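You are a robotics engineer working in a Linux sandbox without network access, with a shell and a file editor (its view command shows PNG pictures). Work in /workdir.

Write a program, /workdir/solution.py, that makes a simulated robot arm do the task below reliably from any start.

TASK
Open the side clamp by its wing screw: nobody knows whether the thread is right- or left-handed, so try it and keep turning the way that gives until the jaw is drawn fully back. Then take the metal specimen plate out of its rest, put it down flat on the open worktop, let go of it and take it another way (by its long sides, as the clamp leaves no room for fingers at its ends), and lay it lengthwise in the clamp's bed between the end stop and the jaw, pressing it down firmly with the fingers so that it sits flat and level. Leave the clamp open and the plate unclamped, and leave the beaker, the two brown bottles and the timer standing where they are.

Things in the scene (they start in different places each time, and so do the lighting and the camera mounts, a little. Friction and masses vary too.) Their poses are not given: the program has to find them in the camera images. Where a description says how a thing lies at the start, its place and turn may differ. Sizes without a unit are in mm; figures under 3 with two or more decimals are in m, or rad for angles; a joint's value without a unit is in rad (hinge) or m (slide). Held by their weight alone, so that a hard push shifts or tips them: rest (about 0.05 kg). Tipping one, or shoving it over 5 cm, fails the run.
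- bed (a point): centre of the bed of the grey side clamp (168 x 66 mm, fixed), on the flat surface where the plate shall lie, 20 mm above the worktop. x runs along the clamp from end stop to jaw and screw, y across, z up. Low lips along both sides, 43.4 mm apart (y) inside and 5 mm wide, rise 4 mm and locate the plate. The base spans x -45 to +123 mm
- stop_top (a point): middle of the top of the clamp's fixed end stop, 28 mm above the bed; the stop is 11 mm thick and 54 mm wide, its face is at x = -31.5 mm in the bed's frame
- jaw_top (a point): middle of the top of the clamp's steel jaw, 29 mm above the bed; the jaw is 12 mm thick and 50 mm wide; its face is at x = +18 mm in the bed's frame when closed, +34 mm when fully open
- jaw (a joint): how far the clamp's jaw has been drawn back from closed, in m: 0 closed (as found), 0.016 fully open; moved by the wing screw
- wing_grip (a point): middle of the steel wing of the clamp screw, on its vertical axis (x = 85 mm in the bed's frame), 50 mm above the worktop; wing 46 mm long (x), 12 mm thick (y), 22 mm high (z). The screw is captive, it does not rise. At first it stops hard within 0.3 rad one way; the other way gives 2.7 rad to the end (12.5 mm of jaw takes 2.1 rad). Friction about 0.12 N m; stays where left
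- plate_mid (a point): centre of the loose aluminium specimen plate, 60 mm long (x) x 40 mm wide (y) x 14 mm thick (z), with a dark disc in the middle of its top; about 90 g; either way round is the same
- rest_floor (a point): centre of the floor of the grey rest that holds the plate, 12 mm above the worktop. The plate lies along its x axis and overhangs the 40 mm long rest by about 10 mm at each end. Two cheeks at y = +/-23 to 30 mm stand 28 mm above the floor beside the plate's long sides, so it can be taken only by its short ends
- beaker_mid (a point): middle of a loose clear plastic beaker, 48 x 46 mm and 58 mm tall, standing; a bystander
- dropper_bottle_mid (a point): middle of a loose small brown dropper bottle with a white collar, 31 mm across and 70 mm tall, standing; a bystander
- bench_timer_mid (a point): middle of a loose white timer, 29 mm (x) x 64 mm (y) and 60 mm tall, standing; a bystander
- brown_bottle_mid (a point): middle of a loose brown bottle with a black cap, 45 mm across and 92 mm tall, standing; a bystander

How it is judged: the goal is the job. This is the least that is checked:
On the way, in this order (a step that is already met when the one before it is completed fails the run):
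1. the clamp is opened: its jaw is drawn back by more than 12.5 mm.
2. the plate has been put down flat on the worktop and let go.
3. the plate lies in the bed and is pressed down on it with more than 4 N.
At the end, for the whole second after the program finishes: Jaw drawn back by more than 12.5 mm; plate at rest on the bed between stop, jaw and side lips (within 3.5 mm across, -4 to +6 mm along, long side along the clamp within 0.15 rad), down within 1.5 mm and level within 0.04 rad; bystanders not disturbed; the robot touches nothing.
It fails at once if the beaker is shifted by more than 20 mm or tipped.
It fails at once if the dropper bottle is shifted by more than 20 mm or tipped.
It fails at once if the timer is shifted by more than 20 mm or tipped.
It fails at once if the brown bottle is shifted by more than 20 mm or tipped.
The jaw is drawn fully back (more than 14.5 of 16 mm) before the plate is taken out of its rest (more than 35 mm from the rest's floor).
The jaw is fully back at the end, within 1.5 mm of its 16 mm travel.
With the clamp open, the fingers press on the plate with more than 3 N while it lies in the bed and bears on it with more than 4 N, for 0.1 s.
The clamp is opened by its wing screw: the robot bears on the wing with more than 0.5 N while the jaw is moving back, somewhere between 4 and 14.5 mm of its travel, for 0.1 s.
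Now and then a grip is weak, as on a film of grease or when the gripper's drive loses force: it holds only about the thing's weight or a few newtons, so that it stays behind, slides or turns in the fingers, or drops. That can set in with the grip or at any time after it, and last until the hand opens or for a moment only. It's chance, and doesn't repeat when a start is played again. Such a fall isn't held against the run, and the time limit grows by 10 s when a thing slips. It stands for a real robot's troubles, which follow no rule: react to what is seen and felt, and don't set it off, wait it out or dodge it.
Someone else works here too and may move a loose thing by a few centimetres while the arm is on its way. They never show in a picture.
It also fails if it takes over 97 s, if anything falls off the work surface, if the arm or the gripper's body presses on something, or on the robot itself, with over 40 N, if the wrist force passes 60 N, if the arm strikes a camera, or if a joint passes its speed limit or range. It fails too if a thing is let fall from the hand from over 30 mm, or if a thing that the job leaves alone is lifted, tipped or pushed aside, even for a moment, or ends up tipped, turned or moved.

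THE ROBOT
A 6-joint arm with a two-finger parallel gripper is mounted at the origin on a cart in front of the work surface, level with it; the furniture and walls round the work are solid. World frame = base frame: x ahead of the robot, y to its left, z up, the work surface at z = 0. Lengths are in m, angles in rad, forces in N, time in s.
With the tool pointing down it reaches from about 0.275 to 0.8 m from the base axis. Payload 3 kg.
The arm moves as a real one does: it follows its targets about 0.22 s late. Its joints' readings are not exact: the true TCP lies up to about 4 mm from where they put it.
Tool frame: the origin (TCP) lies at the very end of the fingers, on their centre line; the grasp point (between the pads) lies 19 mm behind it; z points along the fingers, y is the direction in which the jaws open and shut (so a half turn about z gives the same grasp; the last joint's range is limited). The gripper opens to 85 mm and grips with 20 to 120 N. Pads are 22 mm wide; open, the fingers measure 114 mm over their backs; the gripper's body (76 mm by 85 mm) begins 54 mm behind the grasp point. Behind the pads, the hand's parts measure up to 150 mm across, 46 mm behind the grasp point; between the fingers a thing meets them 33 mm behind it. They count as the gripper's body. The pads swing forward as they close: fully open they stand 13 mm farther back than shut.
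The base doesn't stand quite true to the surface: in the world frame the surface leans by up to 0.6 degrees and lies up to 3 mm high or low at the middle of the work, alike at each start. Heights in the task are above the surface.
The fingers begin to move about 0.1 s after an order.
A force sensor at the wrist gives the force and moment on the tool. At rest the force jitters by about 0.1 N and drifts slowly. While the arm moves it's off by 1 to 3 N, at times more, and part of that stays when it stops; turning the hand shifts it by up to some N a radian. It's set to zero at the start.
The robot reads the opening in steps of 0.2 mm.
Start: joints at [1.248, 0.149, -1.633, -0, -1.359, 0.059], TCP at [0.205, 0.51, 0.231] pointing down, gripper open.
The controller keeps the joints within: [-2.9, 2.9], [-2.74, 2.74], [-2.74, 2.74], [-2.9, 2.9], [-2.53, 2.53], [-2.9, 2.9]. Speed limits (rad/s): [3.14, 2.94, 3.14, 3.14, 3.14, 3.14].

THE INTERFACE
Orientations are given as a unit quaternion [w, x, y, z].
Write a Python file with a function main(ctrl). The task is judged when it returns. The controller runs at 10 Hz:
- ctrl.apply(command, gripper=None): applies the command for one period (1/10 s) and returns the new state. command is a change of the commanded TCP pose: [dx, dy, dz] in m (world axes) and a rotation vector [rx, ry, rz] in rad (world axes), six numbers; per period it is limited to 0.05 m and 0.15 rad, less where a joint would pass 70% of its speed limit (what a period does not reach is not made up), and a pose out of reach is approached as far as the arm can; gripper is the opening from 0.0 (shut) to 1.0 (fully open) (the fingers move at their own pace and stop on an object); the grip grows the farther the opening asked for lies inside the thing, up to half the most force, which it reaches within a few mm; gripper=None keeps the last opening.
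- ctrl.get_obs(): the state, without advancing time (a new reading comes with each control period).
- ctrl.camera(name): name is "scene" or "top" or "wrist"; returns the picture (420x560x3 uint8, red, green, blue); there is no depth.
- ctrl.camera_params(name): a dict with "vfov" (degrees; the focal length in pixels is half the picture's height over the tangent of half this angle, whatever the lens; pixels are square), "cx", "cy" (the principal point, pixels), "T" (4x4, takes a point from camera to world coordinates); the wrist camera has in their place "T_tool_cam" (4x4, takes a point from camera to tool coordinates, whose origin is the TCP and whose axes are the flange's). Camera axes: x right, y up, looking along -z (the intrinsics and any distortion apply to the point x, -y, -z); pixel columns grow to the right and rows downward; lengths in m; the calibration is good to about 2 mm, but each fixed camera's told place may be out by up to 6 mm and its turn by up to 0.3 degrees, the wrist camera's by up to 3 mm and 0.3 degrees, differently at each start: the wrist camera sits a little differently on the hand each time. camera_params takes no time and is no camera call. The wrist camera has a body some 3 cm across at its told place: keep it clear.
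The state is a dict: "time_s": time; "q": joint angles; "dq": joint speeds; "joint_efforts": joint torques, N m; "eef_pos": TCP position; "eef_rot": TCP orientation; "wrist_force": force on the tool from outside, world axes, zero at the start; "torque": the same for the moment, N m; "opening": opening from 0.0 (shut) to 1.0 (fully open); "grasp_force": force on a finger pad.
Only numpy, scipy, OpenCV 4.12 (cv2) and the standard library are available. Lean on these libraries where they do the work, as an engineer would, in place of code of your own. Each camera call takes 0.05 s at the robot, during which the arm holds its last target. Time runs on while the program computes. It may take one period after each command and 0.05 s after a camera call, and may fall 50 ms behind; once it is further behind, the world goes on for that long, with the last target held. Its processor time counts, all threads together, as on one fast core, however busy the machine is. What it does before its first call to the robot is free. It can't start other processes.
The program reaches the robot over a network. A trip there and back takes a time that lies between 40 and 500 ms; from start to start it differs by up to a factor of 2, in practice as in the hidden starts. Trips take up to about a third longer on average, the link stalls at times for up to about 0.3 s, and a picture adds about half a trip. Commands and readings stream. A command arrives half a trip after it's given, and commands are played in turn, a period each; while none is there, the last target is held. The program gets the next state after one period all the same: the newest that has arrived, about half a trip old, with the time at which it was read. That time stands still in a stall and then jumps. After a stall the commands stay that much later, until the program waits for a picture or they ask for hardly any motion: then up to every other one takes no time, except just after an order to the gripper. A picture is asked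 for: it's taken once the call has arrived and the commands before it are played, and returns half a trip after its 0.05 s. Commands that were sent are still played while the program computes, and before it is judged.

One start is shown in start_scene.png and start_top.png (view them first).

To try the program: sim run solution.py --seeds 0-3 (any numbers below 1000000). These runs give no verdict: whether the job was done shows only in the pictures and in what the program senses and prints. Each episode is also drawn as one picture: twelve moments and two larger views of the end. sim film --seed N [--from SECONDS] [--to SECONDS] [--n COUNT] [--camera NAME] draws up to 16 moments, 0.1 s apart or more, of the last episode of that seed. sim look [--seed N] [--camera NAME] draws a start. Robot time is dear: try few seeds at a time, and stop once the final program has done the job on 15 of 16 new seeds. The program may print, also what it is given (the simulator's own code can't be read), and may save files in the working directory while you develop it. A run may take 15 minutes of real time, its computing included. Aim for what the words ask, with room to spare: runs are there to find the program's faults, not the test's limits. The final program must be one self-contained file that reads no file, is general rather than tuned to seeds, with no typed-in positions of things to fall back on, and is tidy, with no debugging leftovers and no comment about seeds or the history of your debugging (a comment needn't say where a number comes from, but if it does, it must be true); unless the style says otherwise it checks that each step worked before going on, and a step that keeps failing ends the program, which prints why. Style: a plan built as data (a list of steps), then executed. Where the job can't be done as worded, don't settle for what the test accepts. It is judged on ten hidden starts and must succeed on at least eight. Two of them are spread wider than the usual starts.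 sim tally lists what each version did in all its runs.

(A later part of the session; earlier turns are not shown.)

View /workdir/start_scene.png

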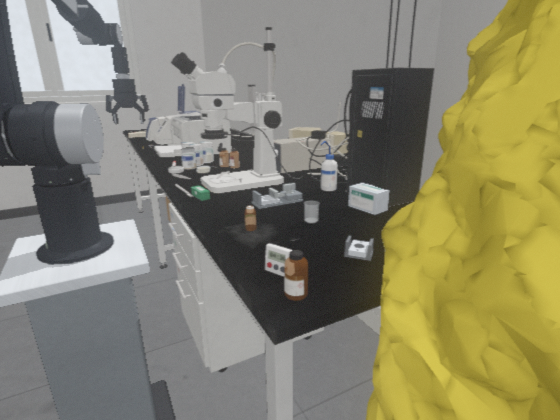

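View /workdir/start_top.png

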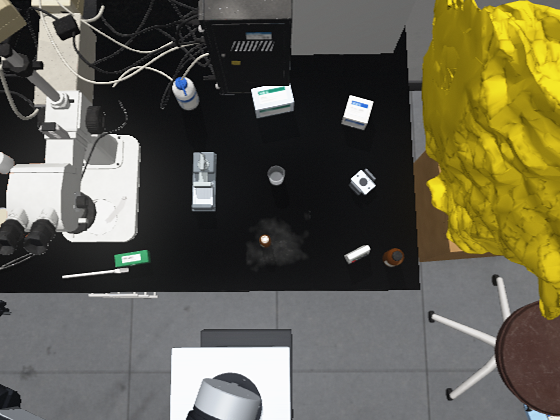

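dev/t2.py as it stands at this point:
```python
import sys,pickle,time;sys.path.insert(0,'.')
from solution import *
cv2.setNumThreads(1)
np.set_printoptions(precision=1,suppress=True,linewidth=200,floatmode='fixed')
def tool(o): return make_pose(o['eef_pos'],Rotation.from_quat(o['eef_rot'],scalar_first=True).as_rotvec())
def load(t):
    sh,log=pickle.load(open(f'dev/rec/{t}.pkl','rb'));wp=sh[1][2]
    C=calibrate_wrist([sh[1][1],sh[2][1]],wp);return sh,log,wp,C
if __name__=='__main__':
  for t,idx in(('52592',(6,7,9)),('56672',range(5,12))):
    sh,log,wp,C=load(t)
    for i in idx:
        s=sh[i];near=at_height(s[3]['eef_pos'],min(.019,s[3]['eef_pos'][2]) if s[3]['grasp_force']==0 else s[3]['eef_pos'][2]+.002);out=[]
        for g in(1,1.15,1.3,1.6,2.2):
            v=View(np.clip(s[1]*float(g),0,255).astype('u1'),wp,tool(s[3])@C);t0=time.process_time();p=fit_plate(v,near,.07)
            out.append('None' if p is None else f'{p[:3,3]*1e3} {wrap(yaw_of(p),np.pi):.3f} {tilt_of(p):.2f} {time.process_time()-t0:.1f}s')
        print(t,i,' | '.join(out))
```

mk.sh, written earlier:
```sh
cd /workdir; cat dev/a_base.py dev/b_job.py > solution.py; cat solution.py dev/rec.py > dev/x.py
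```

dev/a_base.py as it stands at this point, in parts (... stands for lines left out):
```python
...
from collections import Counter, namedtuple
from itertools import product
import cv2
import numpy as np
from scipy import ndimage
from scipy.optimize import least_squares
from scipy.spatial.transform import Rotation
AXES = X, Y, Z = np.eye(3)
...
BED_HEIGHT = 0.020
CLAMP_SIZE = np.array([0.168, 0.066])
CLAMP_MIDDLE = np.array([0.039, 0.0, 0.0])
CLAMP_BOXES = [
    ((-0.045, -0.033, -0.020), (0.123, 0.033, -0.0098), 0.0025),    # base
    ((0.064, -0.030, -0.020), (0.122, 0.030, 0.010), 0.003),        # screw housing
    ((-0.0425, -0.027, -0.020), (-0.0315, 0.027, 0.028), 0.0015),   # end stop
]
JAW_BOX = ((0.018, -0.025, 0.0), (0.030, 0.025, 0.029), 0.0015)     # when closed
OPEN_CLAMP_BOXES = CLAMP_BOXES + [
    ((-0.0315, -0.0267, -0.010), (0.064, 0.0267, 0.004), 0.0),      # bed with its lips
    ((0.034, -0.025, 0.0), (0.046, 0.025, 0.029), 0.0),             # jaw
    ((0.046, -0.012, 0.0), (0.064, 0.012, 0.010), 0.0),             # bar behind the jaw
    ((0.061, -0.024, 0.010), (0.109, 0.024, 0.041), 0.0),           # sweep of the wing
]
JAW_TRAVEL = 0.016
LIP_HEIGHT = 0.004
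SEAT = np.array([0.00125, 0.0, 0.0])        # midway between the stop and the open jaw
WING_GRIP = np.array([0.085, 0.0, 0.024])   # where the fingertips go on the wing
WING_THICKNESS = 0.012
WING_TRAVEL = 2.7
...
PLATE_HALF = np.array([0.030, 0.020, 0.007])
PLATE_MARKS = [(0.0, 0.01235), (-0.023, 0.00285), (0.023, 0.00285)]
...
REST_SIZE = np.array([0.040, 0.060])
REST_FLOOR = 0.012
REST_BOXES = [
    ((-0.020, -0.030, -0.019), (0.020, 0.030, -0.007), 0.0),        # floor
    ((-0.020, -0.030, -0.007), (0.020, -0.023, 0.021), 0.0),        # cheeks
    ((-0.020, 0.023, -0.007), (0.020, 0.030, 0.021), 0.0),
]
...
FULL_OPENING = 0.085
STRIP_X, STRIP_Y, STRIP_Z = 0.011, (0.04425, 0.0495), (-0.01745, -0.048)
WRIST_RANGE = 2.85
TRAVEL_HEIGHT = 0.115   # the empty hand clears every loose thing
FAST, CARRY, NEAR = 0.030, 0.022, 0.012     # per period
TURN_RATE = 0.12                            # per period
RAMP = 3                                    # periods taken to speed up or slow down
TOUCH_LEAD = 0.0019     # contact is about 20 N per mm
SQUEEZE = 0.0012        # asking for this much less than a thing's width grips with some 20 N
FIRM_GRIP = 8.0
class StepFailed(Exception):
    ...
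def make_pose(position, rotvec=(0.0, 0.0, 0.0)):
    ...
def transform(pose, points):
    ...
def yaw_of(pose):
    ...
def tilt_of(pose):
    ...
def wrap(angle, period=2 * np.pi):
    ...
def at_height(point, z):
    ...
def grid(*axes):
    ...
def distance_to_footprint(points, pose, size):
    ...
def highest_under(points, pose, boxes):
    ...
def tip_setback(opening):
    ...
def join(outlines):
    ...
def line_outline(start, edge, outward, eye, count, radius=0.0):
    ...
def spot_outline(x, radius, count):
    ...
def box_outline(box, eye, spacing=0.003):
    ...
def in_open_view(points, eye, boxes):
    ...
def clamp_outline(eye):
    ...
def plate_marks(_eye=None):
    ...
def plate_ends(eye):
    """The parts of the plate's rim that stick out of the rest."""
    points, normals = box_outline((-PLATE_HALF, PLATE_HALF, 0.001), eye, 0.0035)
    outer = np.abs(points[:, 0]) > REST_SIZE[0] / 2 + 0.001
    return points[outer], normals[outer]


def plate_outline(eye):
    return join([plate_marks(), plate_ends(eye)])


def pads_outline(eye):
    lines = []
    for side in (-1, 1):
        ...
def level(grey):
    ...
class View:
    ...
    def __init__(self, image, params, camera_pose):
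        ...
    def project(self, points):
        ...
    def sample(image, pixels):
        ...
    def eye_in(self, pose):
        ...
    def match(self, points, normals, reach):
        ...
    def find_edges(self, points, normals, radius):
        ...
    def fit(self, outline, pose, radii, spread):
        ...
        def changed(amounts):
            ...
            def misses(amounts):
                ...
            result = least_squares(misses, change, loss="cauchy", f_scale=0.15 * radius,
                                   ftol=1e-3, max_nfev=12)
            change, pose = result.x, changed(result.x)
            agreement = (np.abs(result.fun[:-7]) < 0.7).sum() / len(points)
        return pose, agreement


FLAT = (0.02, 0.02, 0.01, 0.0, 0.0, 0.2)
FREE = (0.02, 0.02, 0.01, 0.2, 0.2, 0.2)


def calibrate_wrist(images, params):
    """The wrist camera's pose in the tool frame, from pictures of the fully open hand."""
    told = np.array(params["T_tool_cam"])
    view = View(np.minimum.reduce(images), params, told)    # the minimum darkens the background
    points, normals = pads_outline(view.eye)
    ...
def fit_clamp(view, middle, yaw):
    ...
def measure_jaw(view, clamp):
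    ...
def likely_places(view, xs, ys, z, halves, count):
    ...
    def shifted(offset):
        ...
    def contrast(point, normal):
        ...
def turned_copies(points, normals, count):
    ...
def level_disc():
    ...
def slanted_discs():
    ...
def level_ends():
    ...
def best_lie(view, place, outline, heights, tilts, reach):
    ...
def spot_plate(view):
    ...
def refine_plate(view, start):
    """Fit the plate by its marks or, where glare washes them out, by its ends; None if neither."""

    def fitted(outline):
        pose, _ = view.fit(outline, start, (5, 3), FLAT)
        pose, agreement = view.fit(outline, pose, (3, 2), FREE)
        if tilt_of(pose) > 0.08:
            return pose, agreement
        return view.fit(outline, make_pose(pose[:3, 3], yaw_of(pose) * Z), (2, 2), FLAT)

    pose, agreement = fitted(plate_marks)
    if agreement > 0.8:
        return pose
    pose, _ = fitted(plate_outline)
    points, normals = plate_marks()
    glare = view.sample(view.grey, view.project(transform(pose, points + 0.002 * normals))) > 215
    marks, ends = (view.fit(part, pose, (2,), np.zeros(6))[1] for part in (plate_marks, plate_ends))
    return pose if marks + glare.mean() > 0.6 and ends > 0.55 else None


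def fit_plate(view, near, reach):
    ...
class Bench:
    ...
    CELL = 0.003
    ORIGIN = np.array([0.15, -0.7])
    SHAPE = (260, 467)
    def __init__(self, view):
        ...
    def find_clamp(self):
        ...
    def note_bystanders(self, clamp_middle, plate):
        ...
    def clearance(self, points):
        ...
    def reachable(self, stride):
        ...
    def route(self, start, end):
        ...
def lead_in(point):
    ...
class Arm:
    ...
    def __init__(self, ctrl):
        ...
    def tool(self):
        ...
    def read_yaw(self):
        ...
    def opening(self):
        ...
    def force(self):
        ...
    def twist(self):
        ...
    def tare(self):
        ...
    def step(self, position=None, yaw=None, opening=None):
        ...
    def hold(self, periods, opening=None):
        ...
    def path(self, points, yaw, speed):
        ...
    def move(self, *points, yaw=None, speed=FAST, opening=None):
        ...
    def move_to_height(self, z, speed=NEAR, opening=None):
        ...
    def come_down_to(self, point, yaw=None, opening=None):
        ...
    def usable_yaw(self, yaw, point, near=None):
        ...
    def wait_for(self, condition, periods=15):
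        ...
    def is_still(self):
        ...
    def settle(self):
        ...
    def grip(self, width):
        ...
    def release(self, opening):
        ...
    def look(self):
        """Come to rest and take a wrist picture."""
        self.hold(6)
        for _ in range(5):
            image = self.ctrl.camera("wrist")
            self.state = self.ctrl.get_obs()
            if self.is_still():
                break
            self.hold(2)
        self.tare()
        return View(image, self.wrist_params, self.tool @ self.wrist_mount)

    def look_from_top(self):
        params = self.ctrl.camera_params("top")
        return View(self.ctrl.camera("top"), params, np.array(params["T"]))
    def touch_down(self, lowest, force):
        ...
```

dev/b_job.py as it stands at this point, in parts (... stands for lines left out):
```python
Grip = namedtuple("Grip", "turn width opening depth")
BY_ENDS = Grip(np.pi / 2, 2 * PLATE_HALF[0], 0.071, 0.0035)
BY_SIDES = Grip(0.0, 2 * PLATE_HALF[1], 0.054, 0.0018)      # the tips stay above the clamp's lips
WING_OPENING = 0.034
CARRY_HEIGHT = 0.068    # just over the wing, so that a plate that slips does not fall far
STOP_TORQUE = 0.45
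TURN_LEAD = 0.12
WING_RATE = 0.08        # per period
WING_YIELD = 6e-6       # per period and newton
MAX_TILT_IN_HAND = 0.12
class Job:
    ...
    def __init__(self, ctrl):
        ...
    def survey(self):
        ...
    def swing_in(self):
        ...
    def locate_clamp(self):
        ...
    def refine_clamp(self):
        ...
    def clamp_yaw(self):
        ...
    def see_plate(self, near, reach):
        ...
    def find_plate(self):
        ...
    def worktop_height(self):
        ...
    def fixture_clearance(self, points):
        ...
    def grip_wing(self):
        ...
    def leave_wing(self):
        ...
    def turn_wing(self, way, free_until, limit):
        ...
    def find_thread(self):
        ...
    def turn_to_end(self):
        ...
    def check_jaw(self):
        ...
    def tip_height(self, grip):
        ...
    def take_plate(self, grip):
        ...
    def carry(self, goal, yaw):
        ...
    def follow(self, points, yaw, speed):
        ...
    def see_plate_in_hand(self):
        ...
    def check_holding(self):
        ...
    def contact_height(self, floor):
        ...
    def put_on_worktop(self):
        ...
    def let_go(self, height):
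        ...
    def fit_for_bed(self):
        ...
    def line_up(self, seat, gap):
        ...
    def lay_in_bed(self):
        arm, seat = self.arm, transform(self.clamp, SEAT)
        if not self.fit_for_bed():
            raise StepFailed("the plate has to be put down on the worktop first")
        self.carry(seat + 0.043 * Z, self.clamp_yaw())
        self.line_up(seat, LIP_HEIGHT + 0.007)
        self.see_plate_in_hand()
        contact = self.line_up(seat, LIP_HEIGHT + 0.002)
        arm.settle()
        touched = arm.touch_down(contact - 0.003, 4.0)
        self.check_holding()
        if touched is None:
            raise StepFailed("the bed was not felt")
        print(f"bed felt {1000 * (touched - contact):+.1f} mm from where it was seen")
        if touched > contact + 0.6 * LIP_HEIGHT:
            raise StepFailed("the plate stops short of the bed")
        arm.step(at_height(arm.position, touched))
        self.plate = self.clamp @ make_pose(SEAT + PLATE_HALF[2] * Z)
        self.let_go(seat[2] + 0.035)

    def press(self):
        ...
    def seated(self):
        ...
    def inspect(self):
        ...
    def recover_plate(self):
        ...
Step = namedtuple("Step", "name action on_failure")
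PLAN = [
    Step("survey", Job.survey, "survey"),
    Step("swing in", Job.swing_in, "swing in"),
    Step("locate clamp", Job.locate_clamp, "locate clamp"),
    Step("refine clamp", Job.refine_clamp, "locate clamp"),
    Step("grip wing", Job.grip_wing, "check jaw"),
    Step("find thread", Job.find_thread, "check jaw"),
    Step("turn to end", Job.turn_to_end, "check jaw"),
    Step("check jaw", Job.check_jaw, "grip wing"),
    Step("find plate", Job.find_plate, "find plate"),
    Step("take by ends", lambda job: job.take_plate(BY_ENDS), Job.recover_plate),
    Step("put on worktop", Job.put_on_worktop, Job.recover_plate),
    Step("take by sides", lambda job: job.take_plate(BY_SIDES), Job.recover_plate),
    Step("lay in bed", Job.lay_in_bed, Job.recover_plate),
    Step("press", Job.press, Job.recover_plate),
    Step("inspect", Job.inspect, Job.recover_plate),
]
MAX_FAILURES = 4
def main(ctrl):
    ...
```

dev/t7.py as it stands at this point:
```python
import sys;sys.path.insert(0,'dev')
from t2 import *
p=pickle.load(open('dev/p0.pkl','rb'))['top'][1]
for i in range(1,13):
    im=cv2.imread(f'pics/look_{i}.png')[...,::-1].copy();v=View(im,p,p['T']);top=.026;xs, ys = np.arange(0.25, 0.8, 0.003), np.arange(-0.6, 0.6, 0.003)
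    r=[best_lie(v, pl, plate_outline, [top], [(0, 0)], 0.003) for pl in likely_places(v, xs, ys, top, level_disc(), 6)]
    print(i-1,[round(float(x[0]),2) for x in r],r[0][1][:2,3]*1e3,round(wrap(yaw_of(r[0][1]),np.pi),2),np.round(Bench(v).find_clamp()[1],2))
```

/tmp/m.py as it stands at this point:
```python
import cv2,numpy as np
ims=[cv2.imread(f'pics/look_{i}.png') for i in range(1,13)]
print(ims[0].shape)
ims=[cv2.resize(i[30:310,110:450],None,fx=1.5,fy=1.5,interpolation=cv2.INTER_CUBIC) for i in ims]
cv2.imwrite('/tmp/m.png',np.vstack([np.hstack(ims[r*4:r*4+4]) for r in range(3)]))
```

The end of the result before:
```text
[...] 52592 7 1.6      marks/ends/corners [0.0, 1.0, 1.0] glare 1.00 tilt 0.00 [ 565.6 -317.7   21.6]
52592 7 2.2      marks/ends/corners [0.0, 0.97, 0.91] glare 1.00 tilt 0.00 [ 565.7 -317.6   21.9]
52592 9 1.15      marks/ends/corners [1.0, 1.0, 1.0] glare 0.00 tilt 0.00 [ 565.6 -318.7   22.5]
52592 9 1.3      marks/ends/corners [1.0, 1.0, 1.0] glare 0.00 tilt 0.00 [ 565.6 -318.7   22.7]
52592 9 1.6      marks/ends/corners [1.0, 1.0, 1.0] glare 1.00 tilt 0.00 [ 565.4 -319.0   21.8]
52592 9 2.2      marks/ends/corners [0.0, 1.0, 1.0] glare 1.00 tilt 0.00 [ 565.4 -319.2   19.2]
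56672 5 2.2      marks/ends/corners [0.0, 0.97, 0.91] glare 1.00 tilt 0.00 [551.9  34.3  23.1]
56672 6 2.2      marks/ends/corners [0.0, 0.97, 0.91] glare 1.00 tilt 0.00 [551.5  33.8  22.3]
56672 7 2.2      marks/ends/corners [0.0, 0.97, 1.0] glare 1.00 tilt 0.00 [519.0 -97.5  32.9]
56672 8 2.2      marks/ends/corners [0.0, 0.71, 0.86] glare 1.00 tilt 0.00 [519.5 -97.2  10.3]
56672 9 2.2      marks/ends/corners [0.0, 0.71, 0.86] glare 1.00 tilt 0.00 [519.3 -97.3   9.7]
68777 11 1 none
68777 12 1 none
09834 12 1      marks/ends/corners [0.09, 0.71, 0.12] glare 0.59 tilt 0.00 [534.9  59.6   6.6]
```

```bash
cd /workdir; python3 - <<'E'
s=open('dev/a_base.py').read()
def rep(a,b):
    global s
    assert s.count(a)==1,(s.count(a),a); s=s.replace(a,b)
rep('''def plate_outline(eye):
''','''def plate_corners(eye):
    """The short stretches of the long sides that stick out of the rest."""
    points, normals = plate_ends(eye)
    sideways = np.abs(normals[:, 1]) > 0.6
    return points[sideways], normals[sideways]


def plate_outline(eye):
''')
rep('''    marks, ends = (view.fit(part, pose, (2,), np.zeros(6))[1] for part in (plate_marks, plate_ends))
    return pose if marks + glare.mean() > 0.6 and ends > 0.55 else None''','''    marks, ends, corners = (view.fit(part, pose, (2,), HELD)[1]
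                            for part in (plate_marks, plate_ends, plate_corners))
    return pose if min(marks + glare.mean(), ends, corners) > 0.6 else None''')
rep('''FLAT = (0.02, 0.02, 0.01, 0.0, 0.0, 0.2)
FREE = (0.02, 0.02, 0.01, 0.2, 0.2, 0.2)
''','''# Spreads for View.fit.
FREE = (0.02, 0.02, 0.01, 0.2, 0.2, 0.2)
FLAT = (0.02, 0.02, 0.01, 0.0, 0.0, 0.2)
HELD = (0.0,) * 6
''')
rep('''            self.hold(2)
        self.tare()
''','''            self.hold(2)
        if (abs(self.read_yaw - self.yaw) > 0.03
                or np.linalg.norm(self.state["eef_pos"] - self.position) > 0.01):
            # The controller has cut a command short at a limit.
            self.position, self.yaw = np.array(self.state["eef_pos"]), self.read_yaw
        self.tare()
''')
open('dev/a_base.py','w').write(s)
s=open('dev/b_job.py').read()
rep('''        print(f"bed felt {1000 * (touched - contact):+.1f} mm from where it was seen")
''','')
open('dev/b_job.py','w').write(s)
E
sh dev/mk.sh; OMP_NUM_THREADS=1 python3 dev/t2.py | cut -c1-260 | grep -c None; for s in $(seq 100 123); do sim look --seed $s --camera top; done | sed 's/picture: //' > dev/looks.txt
cat > dev/t7.py <<'E'
import sys;sys.path.insert(0,'dev')
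from t2 import *
p=pickle.load(open('dev/p0.pkl','rb'))['top'][1];ims=[]
for f in open('dev/looks.txt').read().split():
    im=cv2.imread(f)[...,::-1].copy();v=View(im,p,p['T']);top=.026;xs, ys = np.arange(0.25, 0.8, 0.003), np.arange(-0.6, 0.6, 0.003)
    r=sorted([best_lie(v, pl, plate_outline, [top], [(0, 0)], 0.003) for pl in likely_places(v, xs, ys, top, level_disc(), 6)],key=lambda x:-x[0])
    b=Bench(v);m,y=b.find_clamp();b.note_bystanders(make_pose(m,y*Z),r[0][1])
    print([round(float(x[0]),2) for x in r[:2]],r[0][1][:2,3]*1e3,round(wrap(yaw_of(r[0][1]),np.pi),2),'clamp',m[:2]*1e3,round(y,2),'room plate/wing/bed',b.clearance(np.array([r[0][1][:3,3],*transform(make_pose(m,y*Z),np.array([[.046,0,0],[-.039,0,0]]))]))*1e3)
    o=im[...,::-1].copy()
    for c,a in((m,y),(r[0][1][:3,3],yaw_of(r[0][1]))):
        q=v.project(np.array([c+s*.05*np.array([np.cos(a),np.sin(a),0]) for s in(-1,1)])).round().astype(int);cv2.line(o,tuple(q[0]),tuple(q[1]),(0,0,255),1)
    ims.append(o[60:310,110:440])
cv2.imwrite('/tmp/m.png',np.vstack([np.hstack(ims[i:i+6]) for i in range(0,24,6)]))
E
python3 dev/t7.py
```

View /tmp/m.png

```bash
cd /workdir; sed -n '/^# -* the arm/,$p' solution.py
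```

```text
0
[0.94, 0.52] [ 592.0 -285.0] 0.28 clamp [672.4 113.5] -0.43 room plate/wing/bed [158.4 129.4 161.5]
[0.97, 0.54] [433.0 -15.0] -0.62 clamp [ 575.7 -311.5] 0.07 room plate/wing/bed [ 78.5 132.2 116.8]
[0.96, 0.54] [ 469.0 -372.0] -0.13 clamp [542.2 160.6] -0.17 room plate/wing/bed [ 77.1 101.0  83.6]
[0.99, 0.61] [481.0  75.0] -0.13 clamp [ 601.5 -266.2] 0.34 room plate/wing/bed [127.4 126.3 145.6]
[0.97, 0.45] [ 619.0 -288.0] -0.13 clamp [544.7 100.5] -0.33 room plate/wing/bed [179.6 171.2 140.0]
[0.99, 0.48] [ 613.0 -234.0] 0.14 clamp [576.2 118.6] 0.03 room plate/wing/bed [141.9 143.4 139.5]
[0.97, 0.42] [580.0 141.0] -0.76 clamp [ 549.6 -299.3] -0.04 room plate/wing/bed [152.6 156.3 120.7]
[0.95, 0.45] [ 508.0 -342.0] 0.56 clamp [484.8 118.3] 0.23 room plate/wing/bed [ 75.0 131.5 123.0]
[0.99, 0.49] [ 520.0 -423.0] 0.77 clamp [677.8 -19.5] -0.15 room plate/wing/bed [ 69.9 112.9 140.4]
[0.99, 0.44] [520.0  75.0] -0.13 clamp [ 458.5 -371.4] -0.17 room plate/wing/bed [163.5 126.9  84.1]
[0.98, 0.49] [451.0  42.0] 0.49 clamp [ 550.5 -330.0] -0.02 room plate/wing/bed [100.3 141.1  82.9]
[1.0, 0.44] [ 553.0 -399.0] 0.35 clamp [574.3 127.6] 0.16 room plate/wing/bed [121.0 125.0 136.1]
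[1.0, 0.49] [ 592.0 -231.0] -0.34 clamp [555.6  83.2] -0.43 room plate/wing/bed [ 77.4 187.1 151.6]
[0.97, 0.57] [ 508.0 -171.0] -0.34 clamp [558.9  -9.6] 0.08 room plate/wing/bed [106.4  67.7 115.3]
[0.91, 0.47] [562.0  27.0] -0.34 clamp [ 570.0 -286.4] 0.18 room plate/wing/bed [162.3 155.8 149.3]
[0.93, 0.58] [493.0  30.0] -0.13 clamp [ 587.7 -248.2] 0.29 room plate/wing/bed [134.6 158.9 131.2]
[0.97, 0.47] [ 607.0 -276.0] -0.13 clamp [582.2 169.5] 0.38 room plate/wing/bed [156.0 110.1 142.6]
[0.94, 0.56] [ 598.0 -234.0] 0.14 clamp [525.2  -4.0] -0.14 room plate/wing/bed [107.0  95.1 149.8]
[0.95, 0.43] [547.0  96.0] 0.14 clamp [ 494.3 -290.9] -0.27 room plate/wing/bed [182.1  75.3  72.1]
[0.98, 0.59] [ 493.0 -306.0] -0.97 clamp [630.2   8.2] -0.29 room plate/wing/bed [99.4 95.6 74.4]
[0.93, 0.56] [ 550.0 -189.0] 0.21 clamp [662.3 115.2] 0.15 room plate/wing/bed [113.1 136.3 183.0]
[0.94, 0.48] [ 637.0 -177.0] -0.27 clamp [611.8 -11.9] 0.08 room plate/wing/bed [65.0 77.0 94.7]
[0.96, 0.45] [ 496.0 -285.0] -0.9 clamp [651.4 -28.3] -0.24 room plate/wing/bed [ 62.2  76.9 105.2]
[0.99, 0.47] [601.0 -24.0] -0.62 clamp [ 428.2 -372.4] -0.3 room plate/wing/bed [ 73.0 104.2  69.9]
```

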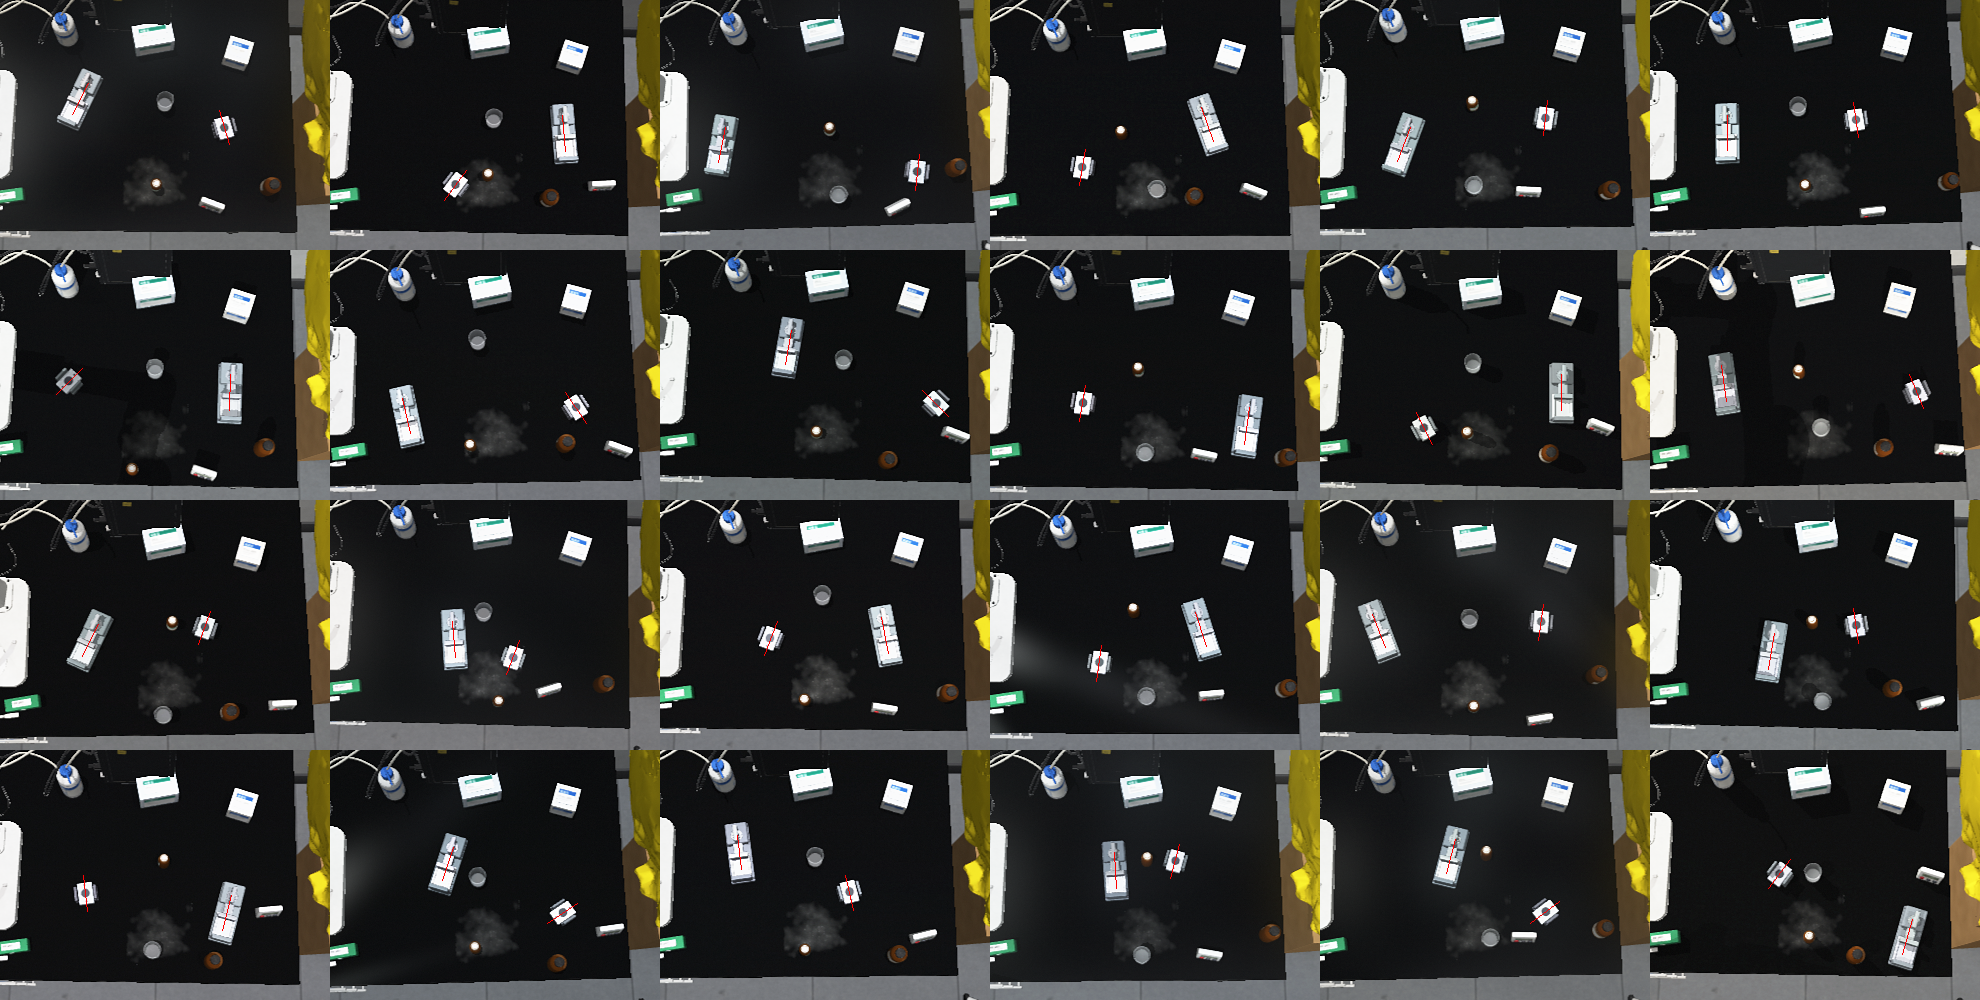

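```text
# ---------------------------------------------------------------- the arm

def lead_in(point):
    """Where to start the last stretch down to a hover over point.

    A joint that has to reverse sticks for a moment and pulls the hand some millimetres off its
    line.  Arriving from above and a little farther out leaves every joint already turning the
    way that a straight descent needs.
    """
    outward = at_height(point, 0.0) / np.hypot(point[0], point[1])
    return point + 0.003 * outward + 0.018 * Z


class Arm:
    """Moves the downward-pointing hand by position and yaw, and takes pictures."""

    def __init__(self, ctrl):
        self.ctrl = ctrl
        self.state = ctrl.get_obs()
        self.wrist_params = ctrl.camera_params("wrist")
        self.wrist_mount = np.array(self.wrist_params["T_tool_cam"])
        self.position = np.array(self.state["eef_pos"])     # the target, as is yaw
        self.yaw = yaw_of(self.tool)
        self.tare()

    @property
    def tool(self):
        turn = Rotation.from_quat(self.state["eef_rot"], scalar_first=True)
        return make_pose(self.state["eef_pos"], turn.as_rotvec())

    @property
    def read_yaw(self):
        return self.yaw + wrap(yaw_of(self.tool) - self.yaw)

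    @property
    def opening(self):
        return self.state["opening"] * FULL_OPENING

    @property
    def force(self):
        return self.state["wrist_force"] - self.force_zero

    @property
    def twist(self):
        return self.state["torque"][2] - self.twist_zero

    def tare(self):
        self.force_zero = np.array(self.state["wrist_force"])
        self.twist_zero = self.state["torque"][2]

    def step(self, position=None, yaw=None, opening=None):
        position = self.position if position is None else position
        yaw = self.yaw if yaw is None else yaw
        command = np.r_[position - self.position, 0.0, 0.0, yaw - self.yaw]
        self.state = self.ctrl.apply(command, None if opening is None else opening / FULL_OPENING)
        self.position, self.yaw = np.array(position), yaw

    def hold(self, periods, opening=None):
        for _ in range(periods):
            self.step(opening=opening)

    def path(self, points, yaw, speed):
        """Targets (x, y, z, yaw), one per period, through the points with rounded corners."""
        corners = np.array([self.position, *points])
        along = np.r_[0, np.cumsum(np.linalg.norm(np.diff(corners, axis=0), axis=1) + 1e-9)]
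        count = int(max(along[-1] / speed, abs(yaw - self.yaw) / TURN_RATE)) + 1
        share = np.clip(np.arange(2 - RAMP, count + RAMP) / count, 0, 1)
        columns = [np.interp(share * along[-1], along, axis) for axis in corners.T]
        columns.append(self.yaw + share * (yaw - self.yaw))
        return np.column_stack([np.convolve(c, np.ones(RAMP) / RAMP, "valid") for c in columns])

    def move(self, *points, yaw=None, speed=FAST, opening=None):
        for target in self.path(points, self.yaw if yaw is None else yaw, speed):
            self.step(target[:3], target[3], opening)

    def move_to_height(self, z, speed=NEAR, opening=None):
        self.move(at_height(self.position, z), speed=speed, opening=opening)

    def come_down_to(self, point, yaw=None, opening=None):
        self.move(lead_in(point), yaw=yaw, opening=opening)
        self.move(point, speed=NEAR)

    def usable_yaw(self, yaw, point, near=None):
        """Of yaw's half turns that the wrist can take at point, the nearest to the yaw near."""
        straight = np.arctan2(point[1], point[0])
        options = straight + wrap(yaw - straight, np.pi) + np.pi * np.arange(-1, 2)
        options = options[np.abs(options - straight) < WRIST_RANGE - 0.4]
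        return options[np.abs(options - (self.yaw if near is None else near)).argmin()]

    def wait_for(self, condition, periods=15):
        for _ in range(periods):
            if condition():
                return True
            self.step()
        return condition()

    def is_still(self):
        return np.abs(self.state["dq"]).max() < 0.012

    def settle(self):
        """Give the joints time to creep onto the target."""
        self.hold(4)
        self.wait_for(lambda: self.is_still() and np.all(
            np.abs(self.state["eef_pos"] - self.position) < [0.0006, 0.0006, 0.0011]), 10)
        self.tare()

    def grip(self, width):
        """Close on a thing of known width, lightly enough for it to slide rather than jam."""
        self.settle()
        self.hold(2, width - SQUEEZE)
        firm = self.wait_for(lambda: self.state["grasp_force"] > FIRM_GRIP
                             and abs(self.opening - width) < 0.003)
        if not firm:
            raise StepFailed(f"no firm grip ({self.state['grasp_force']:.1f} N "
                             f"at {1000 * self.opening:.1f} mm)")

    def release(self, opening):
        self.hold(3, opening)

    def look(self):
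        """Come to rest and take a wrist picture."""
        self.hold(6)
        for _ in range(5):
            image = self.ctrl.camera("wrist")
            self.state = self.ctrl.get_obs()
            if self.is_still():
                break
            self.hold(2)
        if (abs(self.read_yaw - self.yaw) > 0.03
                or np.linalg.norm(self.state["eef_pos"] - self.position) > 0.01):
            # The controller has cut a command short at a limit.
            self.position, self.yaw = np.array(self.state["eef_pos"]), self.read_yaw
        self.tare()
        return View(image, self.wrist_params, self.tool @ self.wrist_mount)

    def look_from_top(self):
        params = self.ctrl.camera_params("top")
        return View(self.ctrl.camera("top"), params, np.array(params["T"]))

    def touch_down(self, lowest, force):
        """Sink until the hand bears the force; returns the height read, or None at lowest.

        The target never leads the last height read by more than TOUCH_LEAD, which bounds the
        contact force however late the readings come.
        """
        for _ in range(150):
            z = self.state["eef_pos"][2]
            if self.force[2] > force:
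                return z
            if z < lowest:
                break
            target = max(self.position[2] - 0.0006, z - TOUCH_LEAD)
            self.step(at_height(self.position, min(target, self.position[2])))
        return None


# ---------------------------------------------------------------- the job

# turn: hand yaw against the plate's long axis; depth: fingertips below the plate's middle.
Grip = namedtuple("Grip", "turn width opening depth")
BY_ENDS = Grip(np.pi / 2, 2 * PLATE_HALF[0], 0.071, 0.0035)
BY_SIDES = Grip(0.0, 2 * PLATE_HALF[1], 0.054, 0.0018)      # the tips stay above the clamp's lips

WING_OPENING = 0.034
CARRY_HEIGHT = 0.068    # just over the wing, so that a plate that slips does not fall far
STOP_TORQUE = 0.45
TURN_LEAD = 0.12
WING_RATE = 0.08        # per period
WING_YIELD = 6e-6       # per period and newton
MAX_TILT_IN_HAND = 0.12


class Job:
    """What is known of the scene, and the actions that the plan is made of."""

    def __init__(self, ctrl):
        self.arm = Arm(ctrl)
        self.bench = None
        self.clamp = None           # pose of the bed
        self.plate = None           # pose in which the plate was last seen
        self.rest = None            # pose of the plate as it lay in its rest
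        self.grip = None
        self.in_hand = None         # from the TCP to the plate's middle while it is carried
        self.first_picture = None
        self.wing_angle = 0.0       # from where it was found, anticlockwise
        self.thread = 0             # sign of the turn that opens the clamp, once known
        self.tried_way = 0
        self.put_down = False

    # ---- finding things

    def survey(self):
        view = self.arm.look_from_top()
        self.bench = Bench(view)
        middle, yaw = self.bench.find_clamp()
        middle = make_pose(middle, yaw * Z)
        self.clamp = middle @ make_pose(-CLAMP_MIDDLE)
        self.plate = spot_plate(view)
        self.bench.note_bystanders(middle, self.plate)

    def swing_in(self):
        """Come round at a short radius, clear of the tall equipment on the bench."""
        arm, bed = self.arm, self.clamp[:3, 3]
        self.first_picture = arm.ctrl.camera("wrist")
        start, end = np.arctan2(arm.position[1], arm.position[0]), np.arctan2(bed[1], bed[0])
        angles = start + np.clip(end - start, [-0.3, -0.9], [0.3, 0.9])
        arc = [[0.35 * np.cos(a), 0.35 * np.sin(a), arm.position[2]] for a in angles]
        arm.move(*arc, at_height(bed, TRAVEL_HEIGHT), yaw=self.clamp_yaw(), opening=FULL_OPENING)

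    def locate_clamp(self):
        arm = self.arm
        arm.move_to_height(TRAVEL_HEIGHT, opening=FULL_OPENING)
        image = arm.look().image
        arm.wrist_mount = calibrate_wrist([self.first_picture, image], arm.wrist_params)
        view = View(image, arm.wrist_params, arm.tool @ arm.wrist_mount)
        self.clamp = fit_clamp(view, transform(self.clamp, CLAMP_MIDDLE), yaw_of(self.clamp))

    def refine_clamp(self):
        """From close by, an error in the camera's aim counts for less."""
        arm, yaw = self.arm, self.clamp_yaw()
        ahead = 0.014 if np.cos(yaw - yaw_of(self.clamp)) > 0 else 0.066
        arm.move(transform(self.clamp, np.array([ahead, 0.0, 0.055])), yaw=yaw, opening=0.06)
        self.clamp, agreement = arm.look().fit(clamp_outline, self.clamp, (4, 2, 2), FLAT)
        if agreement < 0.6:
            raise StepFailed("the clamp's outline does not fit the close picture")

    def clamp_yaw(self):
        """The hand's yaw along the clamp that leaves the wrist nearest the middle of its range."""
        bed = self.clamp[:3, 3]
        return self.arm.usable_yaw(yaw_of(self.clamp), bed, np.arctan2(bed[1], bed[0]))

    def see_plate(self, near, reach):
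        pose = fit_plate(self.arm.look(), near, reach)
        if pose is None:
            raise StepFailed("the wrist camera does not see the plate")
        self.plate = pose

    def find_plate(self):
        """Look for the plate round where it was last, from higher up if need be."""
        arm, near = self.arm, self.plate[:3, 3]
        yaw = arm.usable_yaw(yaw_of(self.plate) + BY_ENDS.turn, near) if self.rest is None else None
        for height, reach in ((TRAVEL_HEIGHT, 0.09), (0.22, 0.18)):
            arm.move(at_height(near, height), yaw=yaw, opening=FULL_OPENING)
            pose = fit_plate(arm.look(), near, reach)
            if pose is not None:
                self.plate = pose
                return
        raise StepFailed("the plate is not to be seen near where it was")

    def worktop_height(self):
        heights = [self.clamp[2, 3] - BED_HEIGHT, self.rest[2, 3] - PLATE_HALF[2] - REST_FLOOR]
        return np.mean(heights)

    def fixture_clearance(self, points):
        """Level distance to the clamp or the rest, whichever is nearer."""
        clamp = distance_to_footprint(points, self.clamp @ make_pose(CLAMP_MIDDLE), CLAMP_SIZE)
        return np.minimum(clamp, distance_to_footprint(points, self.rest, REST_SIZE))

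    # ---- the wing screw

    def grip_wing(self):
        arm, wing = self.arm, transform(self.clamp, WING_GRIP)
        yaw = self.clamp_yaw()
        if self.thread:
            options = yaw + self.wing_angle + np.pi * np.arange(-2, 3)
            wrist = arm.state["q"][5] - (options - arm.read_yaw)
            wrist += np.arctan2(wing[1], wing[0]) - np.arctan2(arm.position[1], arm.position[0])
            needed = WING_TRAVEL + 0.3 - abs(self.wing_angle)
            shortfall = np.maximum(0, needed - WRIST_RANGE - self.thread * wrist)
            cost = np.abs(options - arm.yaw) + 100 * shortfall
            yaw = options[np.where(np.abs(wrist) < WRIST_RANGE, cost, np.inf).argmin()]
        arm.come_down_to(wing + 0.022 * Z, yaw, WING_OPENING)
        arm.move(wing, speed=NEAR)
        arm.grip(WING_THICKNESS)

    def leave_wing(self):
        self.arm.release(max(WING_OPENING, self.arm.opening + 0.01))
        self.arm.move_to_height(transform(self.clamp, WING_GRIP)[2] + 0.030)

    def turn_wing(self, way, free_until, limit):
        """Turn the wing one way up to the angle limit; returns whether it met a stop.

        Up to the angle free_until no stop is expected.  Beyond it the target leads the last
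        reading by TURN_LEAD at most.  The wrist's range may end the turn early.  The hand
        yields to the forces that come from gripping a little off the screw's axis.
        """
        arm = self.arm
        origin = arm.read_yaw - self.wing_angle
        limit = min(limit, way * (self.wing_angle + arm.state["q"][5]) + WRIST_RANGE)
        free_until, rate = min(free_until, limit), 0.0
        for _ in range(150):
            self.wing_angle = arm.read_yaw - origin
            angle, target = way * self.wing_angle, way * (arm.yaw - origin)
            if -way * arm.twist > STOP_TORQUE:
                return True
            if arm.opening > WING_THICKNESS + 0.005:
                raise StepFailed("the wing stays behind in the fingers")
            if angle > limit - 0.02:
                return False
            ahead = min(limit, max(free_until, angle + TURN_LEAD)) - target
            rate = np.clip(ahead, 0, min(rate + WING_RATE / RAMP, WING_RATE))
            load = arm.force - np.clip(arm.force, -4.0, 4.0)
            arm.step(arm.position + WING_YIELD * load, arm.yaw + way * rate)
        raise StepFailed("the hand does not turn")

    def find_thread(self):
        """Try the way in which the wrist has more room; if that stops hard, it is the other."""
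        if not self.thread:
            self.tried_way = 1 if self.arm.state["q"][5] > 0 else -1
            stopped = self.turn_wing(self.tried_way, 0.0, 0.42)
            self.thread = -self.tried_way if stopped else self.tried_way

    def turn_to_end(self):
        for _ in range(2):
            if self.turn_wing(self.thread, WING_TRAVEL - 0.08, WING_TRAVEL + 0.3):
                return
            self.leave_wing()
            self.grip_wing()
        raise StepFailed("the screw's end stop was not felt")

    def check_jaw(self):
        """Let go and look at the jaw from a little to one side."""
        arm = self.arm
        self.leave_wing()
        camera = arm.tool[:3, :3] @ arm.wrist_mount[:3, 3]
        side = np.copysign(0.04, camera @ self.clamp[:3, 1])
        arm.move(at_height(transform(self.clamp, np.array([0.035, side, 0.0])), TRAVEL_HEIGHT))
        travel = measure_jaw(arm.look(), self.clamp)
        print(f"jaw drawn back {1000 * travel:.1f} mm")
        if travel < JAW_TRAVEL - 0.0012:
            self.thread = (self.thread or self.tried_way) if travel > 0.002 else 0
            self.wing_angle = self.thread * WING_TRAVEL * travel / JAW_TRAVEL
            raise StepFailed("the jaw is not fully back")

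    # ---- the plate

    def tip_height(self, grip):
        """How low the fingertips can go beside the plate, given what stands under them."""
        hand = make_pose(self.plate[:3, 3], (yaw_of(self.plate) + grip.turn) * Z)
        out = np.linspace(grip.width / 2, grip.opening / 2 + 0.012, 6)
        fingers = grid(np.linspace(-0.015, 0.015, 7), np.r_[out, -out], [0.0]).reshape(-1, 3)
        fingers = transform(hand, fingers)
        under = max(highest_under(fingers, self.clamp, OPEN_CLAMP_BOXES),
                    highest_under(fingers, self.rest, REST_BOXES))
        crowded = max(0.0, 0.010 - self.bench.clearance(fingers).min())
        return max(self.plate[2, 3] - grip.depth, under + 0.0015) + crowded / 2

    def take_plate(self, grip):
        """Hover until the plate is seen right under the fingers, then grip it."""
        arm = self.arm
        self.grip = grip
        for _ in range(4):
            aimed = self.plate[:3, 3]
            prefer = self.clamp_yaw() if grip is BY_SIDES else None
            yaw = arm.usable_yaw(yaw_of(self.plate) + grip.turn, aimed, prefer)
            hover = aimed + (0.028 + 0.03 * tilt_of(self.plate)) * Z
            if arm.position[2] < hover[2] + 0.01:
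                arm.move_to_height(lead_in(hover)[2])
            arm.move(at_height(lead_in(hover), arm.position[2]), yaw=yaw, opening=grip.opening)
            arm.come_down_to(hover)
            self.see_plate(aimed, 0.07)
            turn = wrap(yaw_of(self.plate) + grip.turn - arm.yaw, np.pi)
            if np.linalg.norm(self.plate[:3, 3] - aimed) < 0.003 and abs(turn) < 0.1:
                break
        else:
            raise StepFailed("the plate does not stay in place")
        if self.rest is None:
            self.rest = self.plate
        tips = self.tip_height(grip)
        if tips > self.plate[2, 3] + PLATE_HALF[2] - 0.002:
            raise StepFailed("there is no room for the fingers beside the plate")
        goal = at_height(self.plate[:3, 3], tips - tip_setback(grip.width))
        arm.move(at_height(goal, arm.position[2] - 0.012), yaw=arm.yaw + turn, speed=NEAR / 2)
        arm.move(goal, speed=NEAR / 2)
        arm.grip(grip.width)
        self.in_hand = self.plate[:3, 3] - goal

    def carry(self, goal, yaw):
        """Carry the plate round the bystanders until the hand is at goal."""
        arm = self.arm
        via, tight = self.bench.route(arm.position, goal)
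        height = TRAVEL_HEIGHT if tight else CARRY_HEIGHT
        last = lead_in(goal)
        last[2] = max(last[2], height)
        self.follow([arm.position + 0.004 * Z], arm.yaw, NEAR / 8)
        self.follow([at_height(arm.position, height)], arm.yaw, NEAR)
        far = np.linalg.norm((goal - arm.position)[:2]) > 0.03
        self.follow([at_height(via, height), last] if far else [last], yaw, CARRY)
        self.follow([lead_in(goal), goal], yaw, NEAR)
        self.see_plate_in_hand()

    def follow(self, points, yaw, speed):
        for target in self.arm.path(points, yaw, speed):
            self.arm.step(target[:3], target[3])
            self.check_holding()

    def see_plate_in_hand(self):
        pose = fit_plate(self.arm.look(), self.arm.position + self.in_hand, 0.03)
        self.check_holding()
        if pose is None:
            raise StepFailed("the wrist camera does not see the plate in the hand")
        self.plate, self.in_hand = pose, pose[:3, 3] - self.arm.state["eef_pos"]

    def check_holding(self):
        arm, where = self.arm, self.arm.state["eef_pos"]
        if not arm.wait_for(lambda: arm.state["grasp_force"] > 0.05, 3):
            self.plate = make_pose(at_height(where, REST_FLOOR))
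            self.in_hand = None
            raise StepFailed("the plate has slipped out of the fingers")

    def contact_height(self, floor):
        """The TCP's height at which the carried plate's lowest corner meets the floor."""
        return floor + np.abs(self.plate[2, :3]) @ PLATE_HALF - self.in_hand[2]

    def put_on_worktop(self):
        arm, floor = self.arm, self.worktop_height()
        places = self.bench.reachable(3)
        room = np.minimum(self.bench.clearance(places), self.fixture_clearance(places) + 0.02)
        detour = sum(np.linalg.norm((places - p)[:, :2], axis=1)
                     for p in (arm.position, self.clamp[:3, 3]))
        best = (np.minimum(room, 0.12) - 0.1 * detour).argmax()
        if room[best] < 0.07:
            raise StepFailed("there is no free place on the worktop")
        yaw = arm.usable_yaw(self.clamp_yaw() + self.grip.turn, places[best])
        self.carry(at_height(places[best], floor + 0.022 + 0.03 * tilt_of(self.plate)), yaw)
        contact = self.contact_height(floor)
        self.follow([at_height(arm.position, contact + 0.005)], arm.yaw, NEAR / 2)
        touched = arm.touch_down(contact - 0.010, 4.0)
        if touched is None:
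            raise StepFailed("the worktop was not felt")
        arm.step(at_height(arm.position, touched))
        self.let_go(floor + 0.053)
        self.plate = make_pose(at_height(self.plate[:3, 3], floor + PLATE_HALF[2]),
                               yaw_of(self.plate) * Z)
        self.put_down = True

    def let_go(self, height):
        arm = self.arm
        arm.release(self.grip.opening)
        self.in_hand = None
        if not arm.wait_for(lambda: arm.opening > self.grip.opening - 0.003):
            raise StepFailed("the fingers do not open")
        arm.move_to_height(height)

    def fit_for_bed(self):
        return self.put_down and self.grip is BY_SIDES and tilt_of(self.plate) < MAX_TILT_IN_HAND

    def line_up(self, seat, gap):
        """Bring the plate square over its seat and gap above it; returns the height of contact."""
        arm = self.arm
        if not self.fit_for_bed():
            raise StepFailed("the plate has turned in the fingers")
        contact = max(self.contact_height(seat[2]),
                      seat[2] + LIP_HEIGHT - tip_setback(BY_SIDES.width))
        goal = seat - self.in_hand
        yaw = arm.yaw + wrap(yaw_of(self.clamp) - yaw_of(self.plate), np.pi)
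        goal = at_height(goal, contact + gap)
        halfway = min(0.008, (arm.position[2] - goal[2]) / 2)
        self.follow([at_height(goal, arm.position[2] - halfway), goal], yaw, NEAR / 3)
        return contact

    def lay_in_bed(self):
        arm, seat = self.arm, transform(self.clamp, SEAT)
        if not self.fit_for_bed():
            raise StepFailed("the plate has to be put down on the worktop first")
        self.carry(seat + 0.043 * Z, self.clamp_yaw())
        self.line_up(seat, LIP_HEIGHT + 0.007)
        self.see_plate_in_hand()
        contact = self.line_up(seat, LIP_HEIGHT + 0.002)
        arm.settle()
        touched = arm.touch_down(contact - 0.003, 4.0)
        self.check_holding()
        if touched is None:
            raise StepFailed("the bed was not felt")
        if touched > contact + 0.6 * LIP_HEIGHT:
            raise StepFailed("the plate stops short of the bed")
        arm.step(at_height(arm.position, touched))
        self.plate = self.clamp @ make_pose(SEAT + PLATE_HALF[2] * Z)
        self.let_go(seat[2] + 0.035)

    def press(self):
        """Press on the middle of the plate with the nearly shut fingers."""
        arm = self.arm
        top = transform(self.clamp, SEAT + 2 * PLATE_HALF[2] * Z)
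        hover = top + 0.003 * Z
        arm.move(at_height(lead_in(hover), arm.position[2]), yaw=self.clamp_yaw(), opening=0.01)
        arm.hold(3)
        arm.come_down_to(hover)
        arm.settle()
        touched = arm.touch_down(top[2] - 0.003, 9.0)
        if touched is None:
            raise StepFailed("the plate was not felt in the bed")
        arm.hold(5)
        force, proud = arm.force[2], arm.state["eef_pos"][2] - top[2]
        print(f"pressed with {force:.0f} N, top {1000 * proud:+.1f} mm from its seated height")
        if force < 7.0 or proud > 0.0015:
            raise StepFailed("the plate did not go down on the bed")

    def seated(self):
        in_bed = np.linalg.inv(self.clamp) @ self.plate
        offset = in_bed[:3, 3] - SEAT - PLATE_HALF[2] * Z
        return (np.all(np.abs(offset) < [0.004, 0.0025, 0.002])
                and abs(wrap(yaw_of(in_bed), np.pi)) < 0.08 and tilt_of(in_bed) < 0.07)

    def inspect(self):
        self.arm.move_to_height(0.08, CARRY)
        self.arm.hold(2, 0.06)
        self.see_plate(self.plate[:3, 3], 0.03)
        offset = transform(np.linalg.inv(self.clamp), self.plate[:3, 3]) - PLATE_HALF[2] * Z
        print("plate in the bed's frame (mm):", np.round(1000 * offset, 1))
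        if not self.seated():
            raise StepFailed("the plate is not seated in the bed")

    # ---- after a failure: each returns the name of the step to go on with

    def recover_plate(self):
        arm = self.arm
        if self.in_hand is not None:
            return "lay in bed" if self.fit_for_bed() else "put on worktop"
        if arm.opening > self.grip.width / 2:
            arm.release(self.grip.opening)
        arm.move_to_height(max(arm.position[2], CARRY_HEIGHT), CARRY)
        self.find_plate()
        if self.rest is None:
            return "take by ends"
        if self.put_down and self.seated():
            return "press"
        grips = (BY_SIDES, BY_ENDS) if self.put_down else (BY_ENDS, BY_SIDES)
        grip = min(grips, key=lambda g: max(self.tip_height(g), self.plate[2, 3] + 0.001))
        return "take by sides" if grip is BY_SIDES else "take by ends"


# on_failure names the step to go on with, or is a function that works that out.
Step = namedtuple("Step", "name action on_failure")

PLAN = [
    Step("survey", Job.survey, "survey"),
    Step("swing in", Job.swing_in, "swing in"),
    Step("locate clamp", Job.locate_clamp, "locate clamp"),
    Step("refine clamp", Job.refine_clamp, "locate clamp"),
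    Step("grip wing", Job.grip_wing, "check jaw"),
    Step("find thread", Job.find_thread, "check jaw"),
    Step("turn to end", Job.turn_to_end, "check jaw"),
    Step("check jaw", Job.check_jaw, "grip wing"),
    Step("find plate", Job.find_plate, "find plate"),
    Step("take by ends", lambda job: job.take_plate(BY_ENDS), Job.recover_plate),
    Step("put on worktop", Job.put_on_worktop, Job.recover_plate),
    Step("take by sides", lambda job: job.take_plate(BY_SIDES), Job.recover_plate),
    Step("lay in bed", Job.lay_in_bed, Job.recover_plate),
    Step("press", Job.press, Job.recover_plate),
    Step("inspect", Job.inspect, Job.recover_plate),
]
MAX_FAILURES = 4


def main(ctrl):
    cv2.setNumThreads(1)
    job, failures, index = Job(ctrl), Counter(), 0
    names = [step.name for step in PLAN]
    while index < len(PLAN):
        step = PLAN[index]
        try:
            step.action(job)
            print(f"{job.arm.state['time_s']:5.1f} s  {step.name}: done")
            index += 1
        except StepFailed as reason:
            print(f"{job.arm.state['time_s']:5.1f} s  {step.name}: failed, {reason}")
            failures[step.name] += 1
            if failures[step.name] == MAX_FAILURES:
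                print(f"giving up: '{step.name}' keeps failing")
                return
            try:
                resume = step.on_failure(job) if callable(step.on_failure) else step.on_failure
            except StepFailed as obstacle:
                print(f"giving up: {obstacle}")
                return
            index = names.index(resume)
    print("job done")
```

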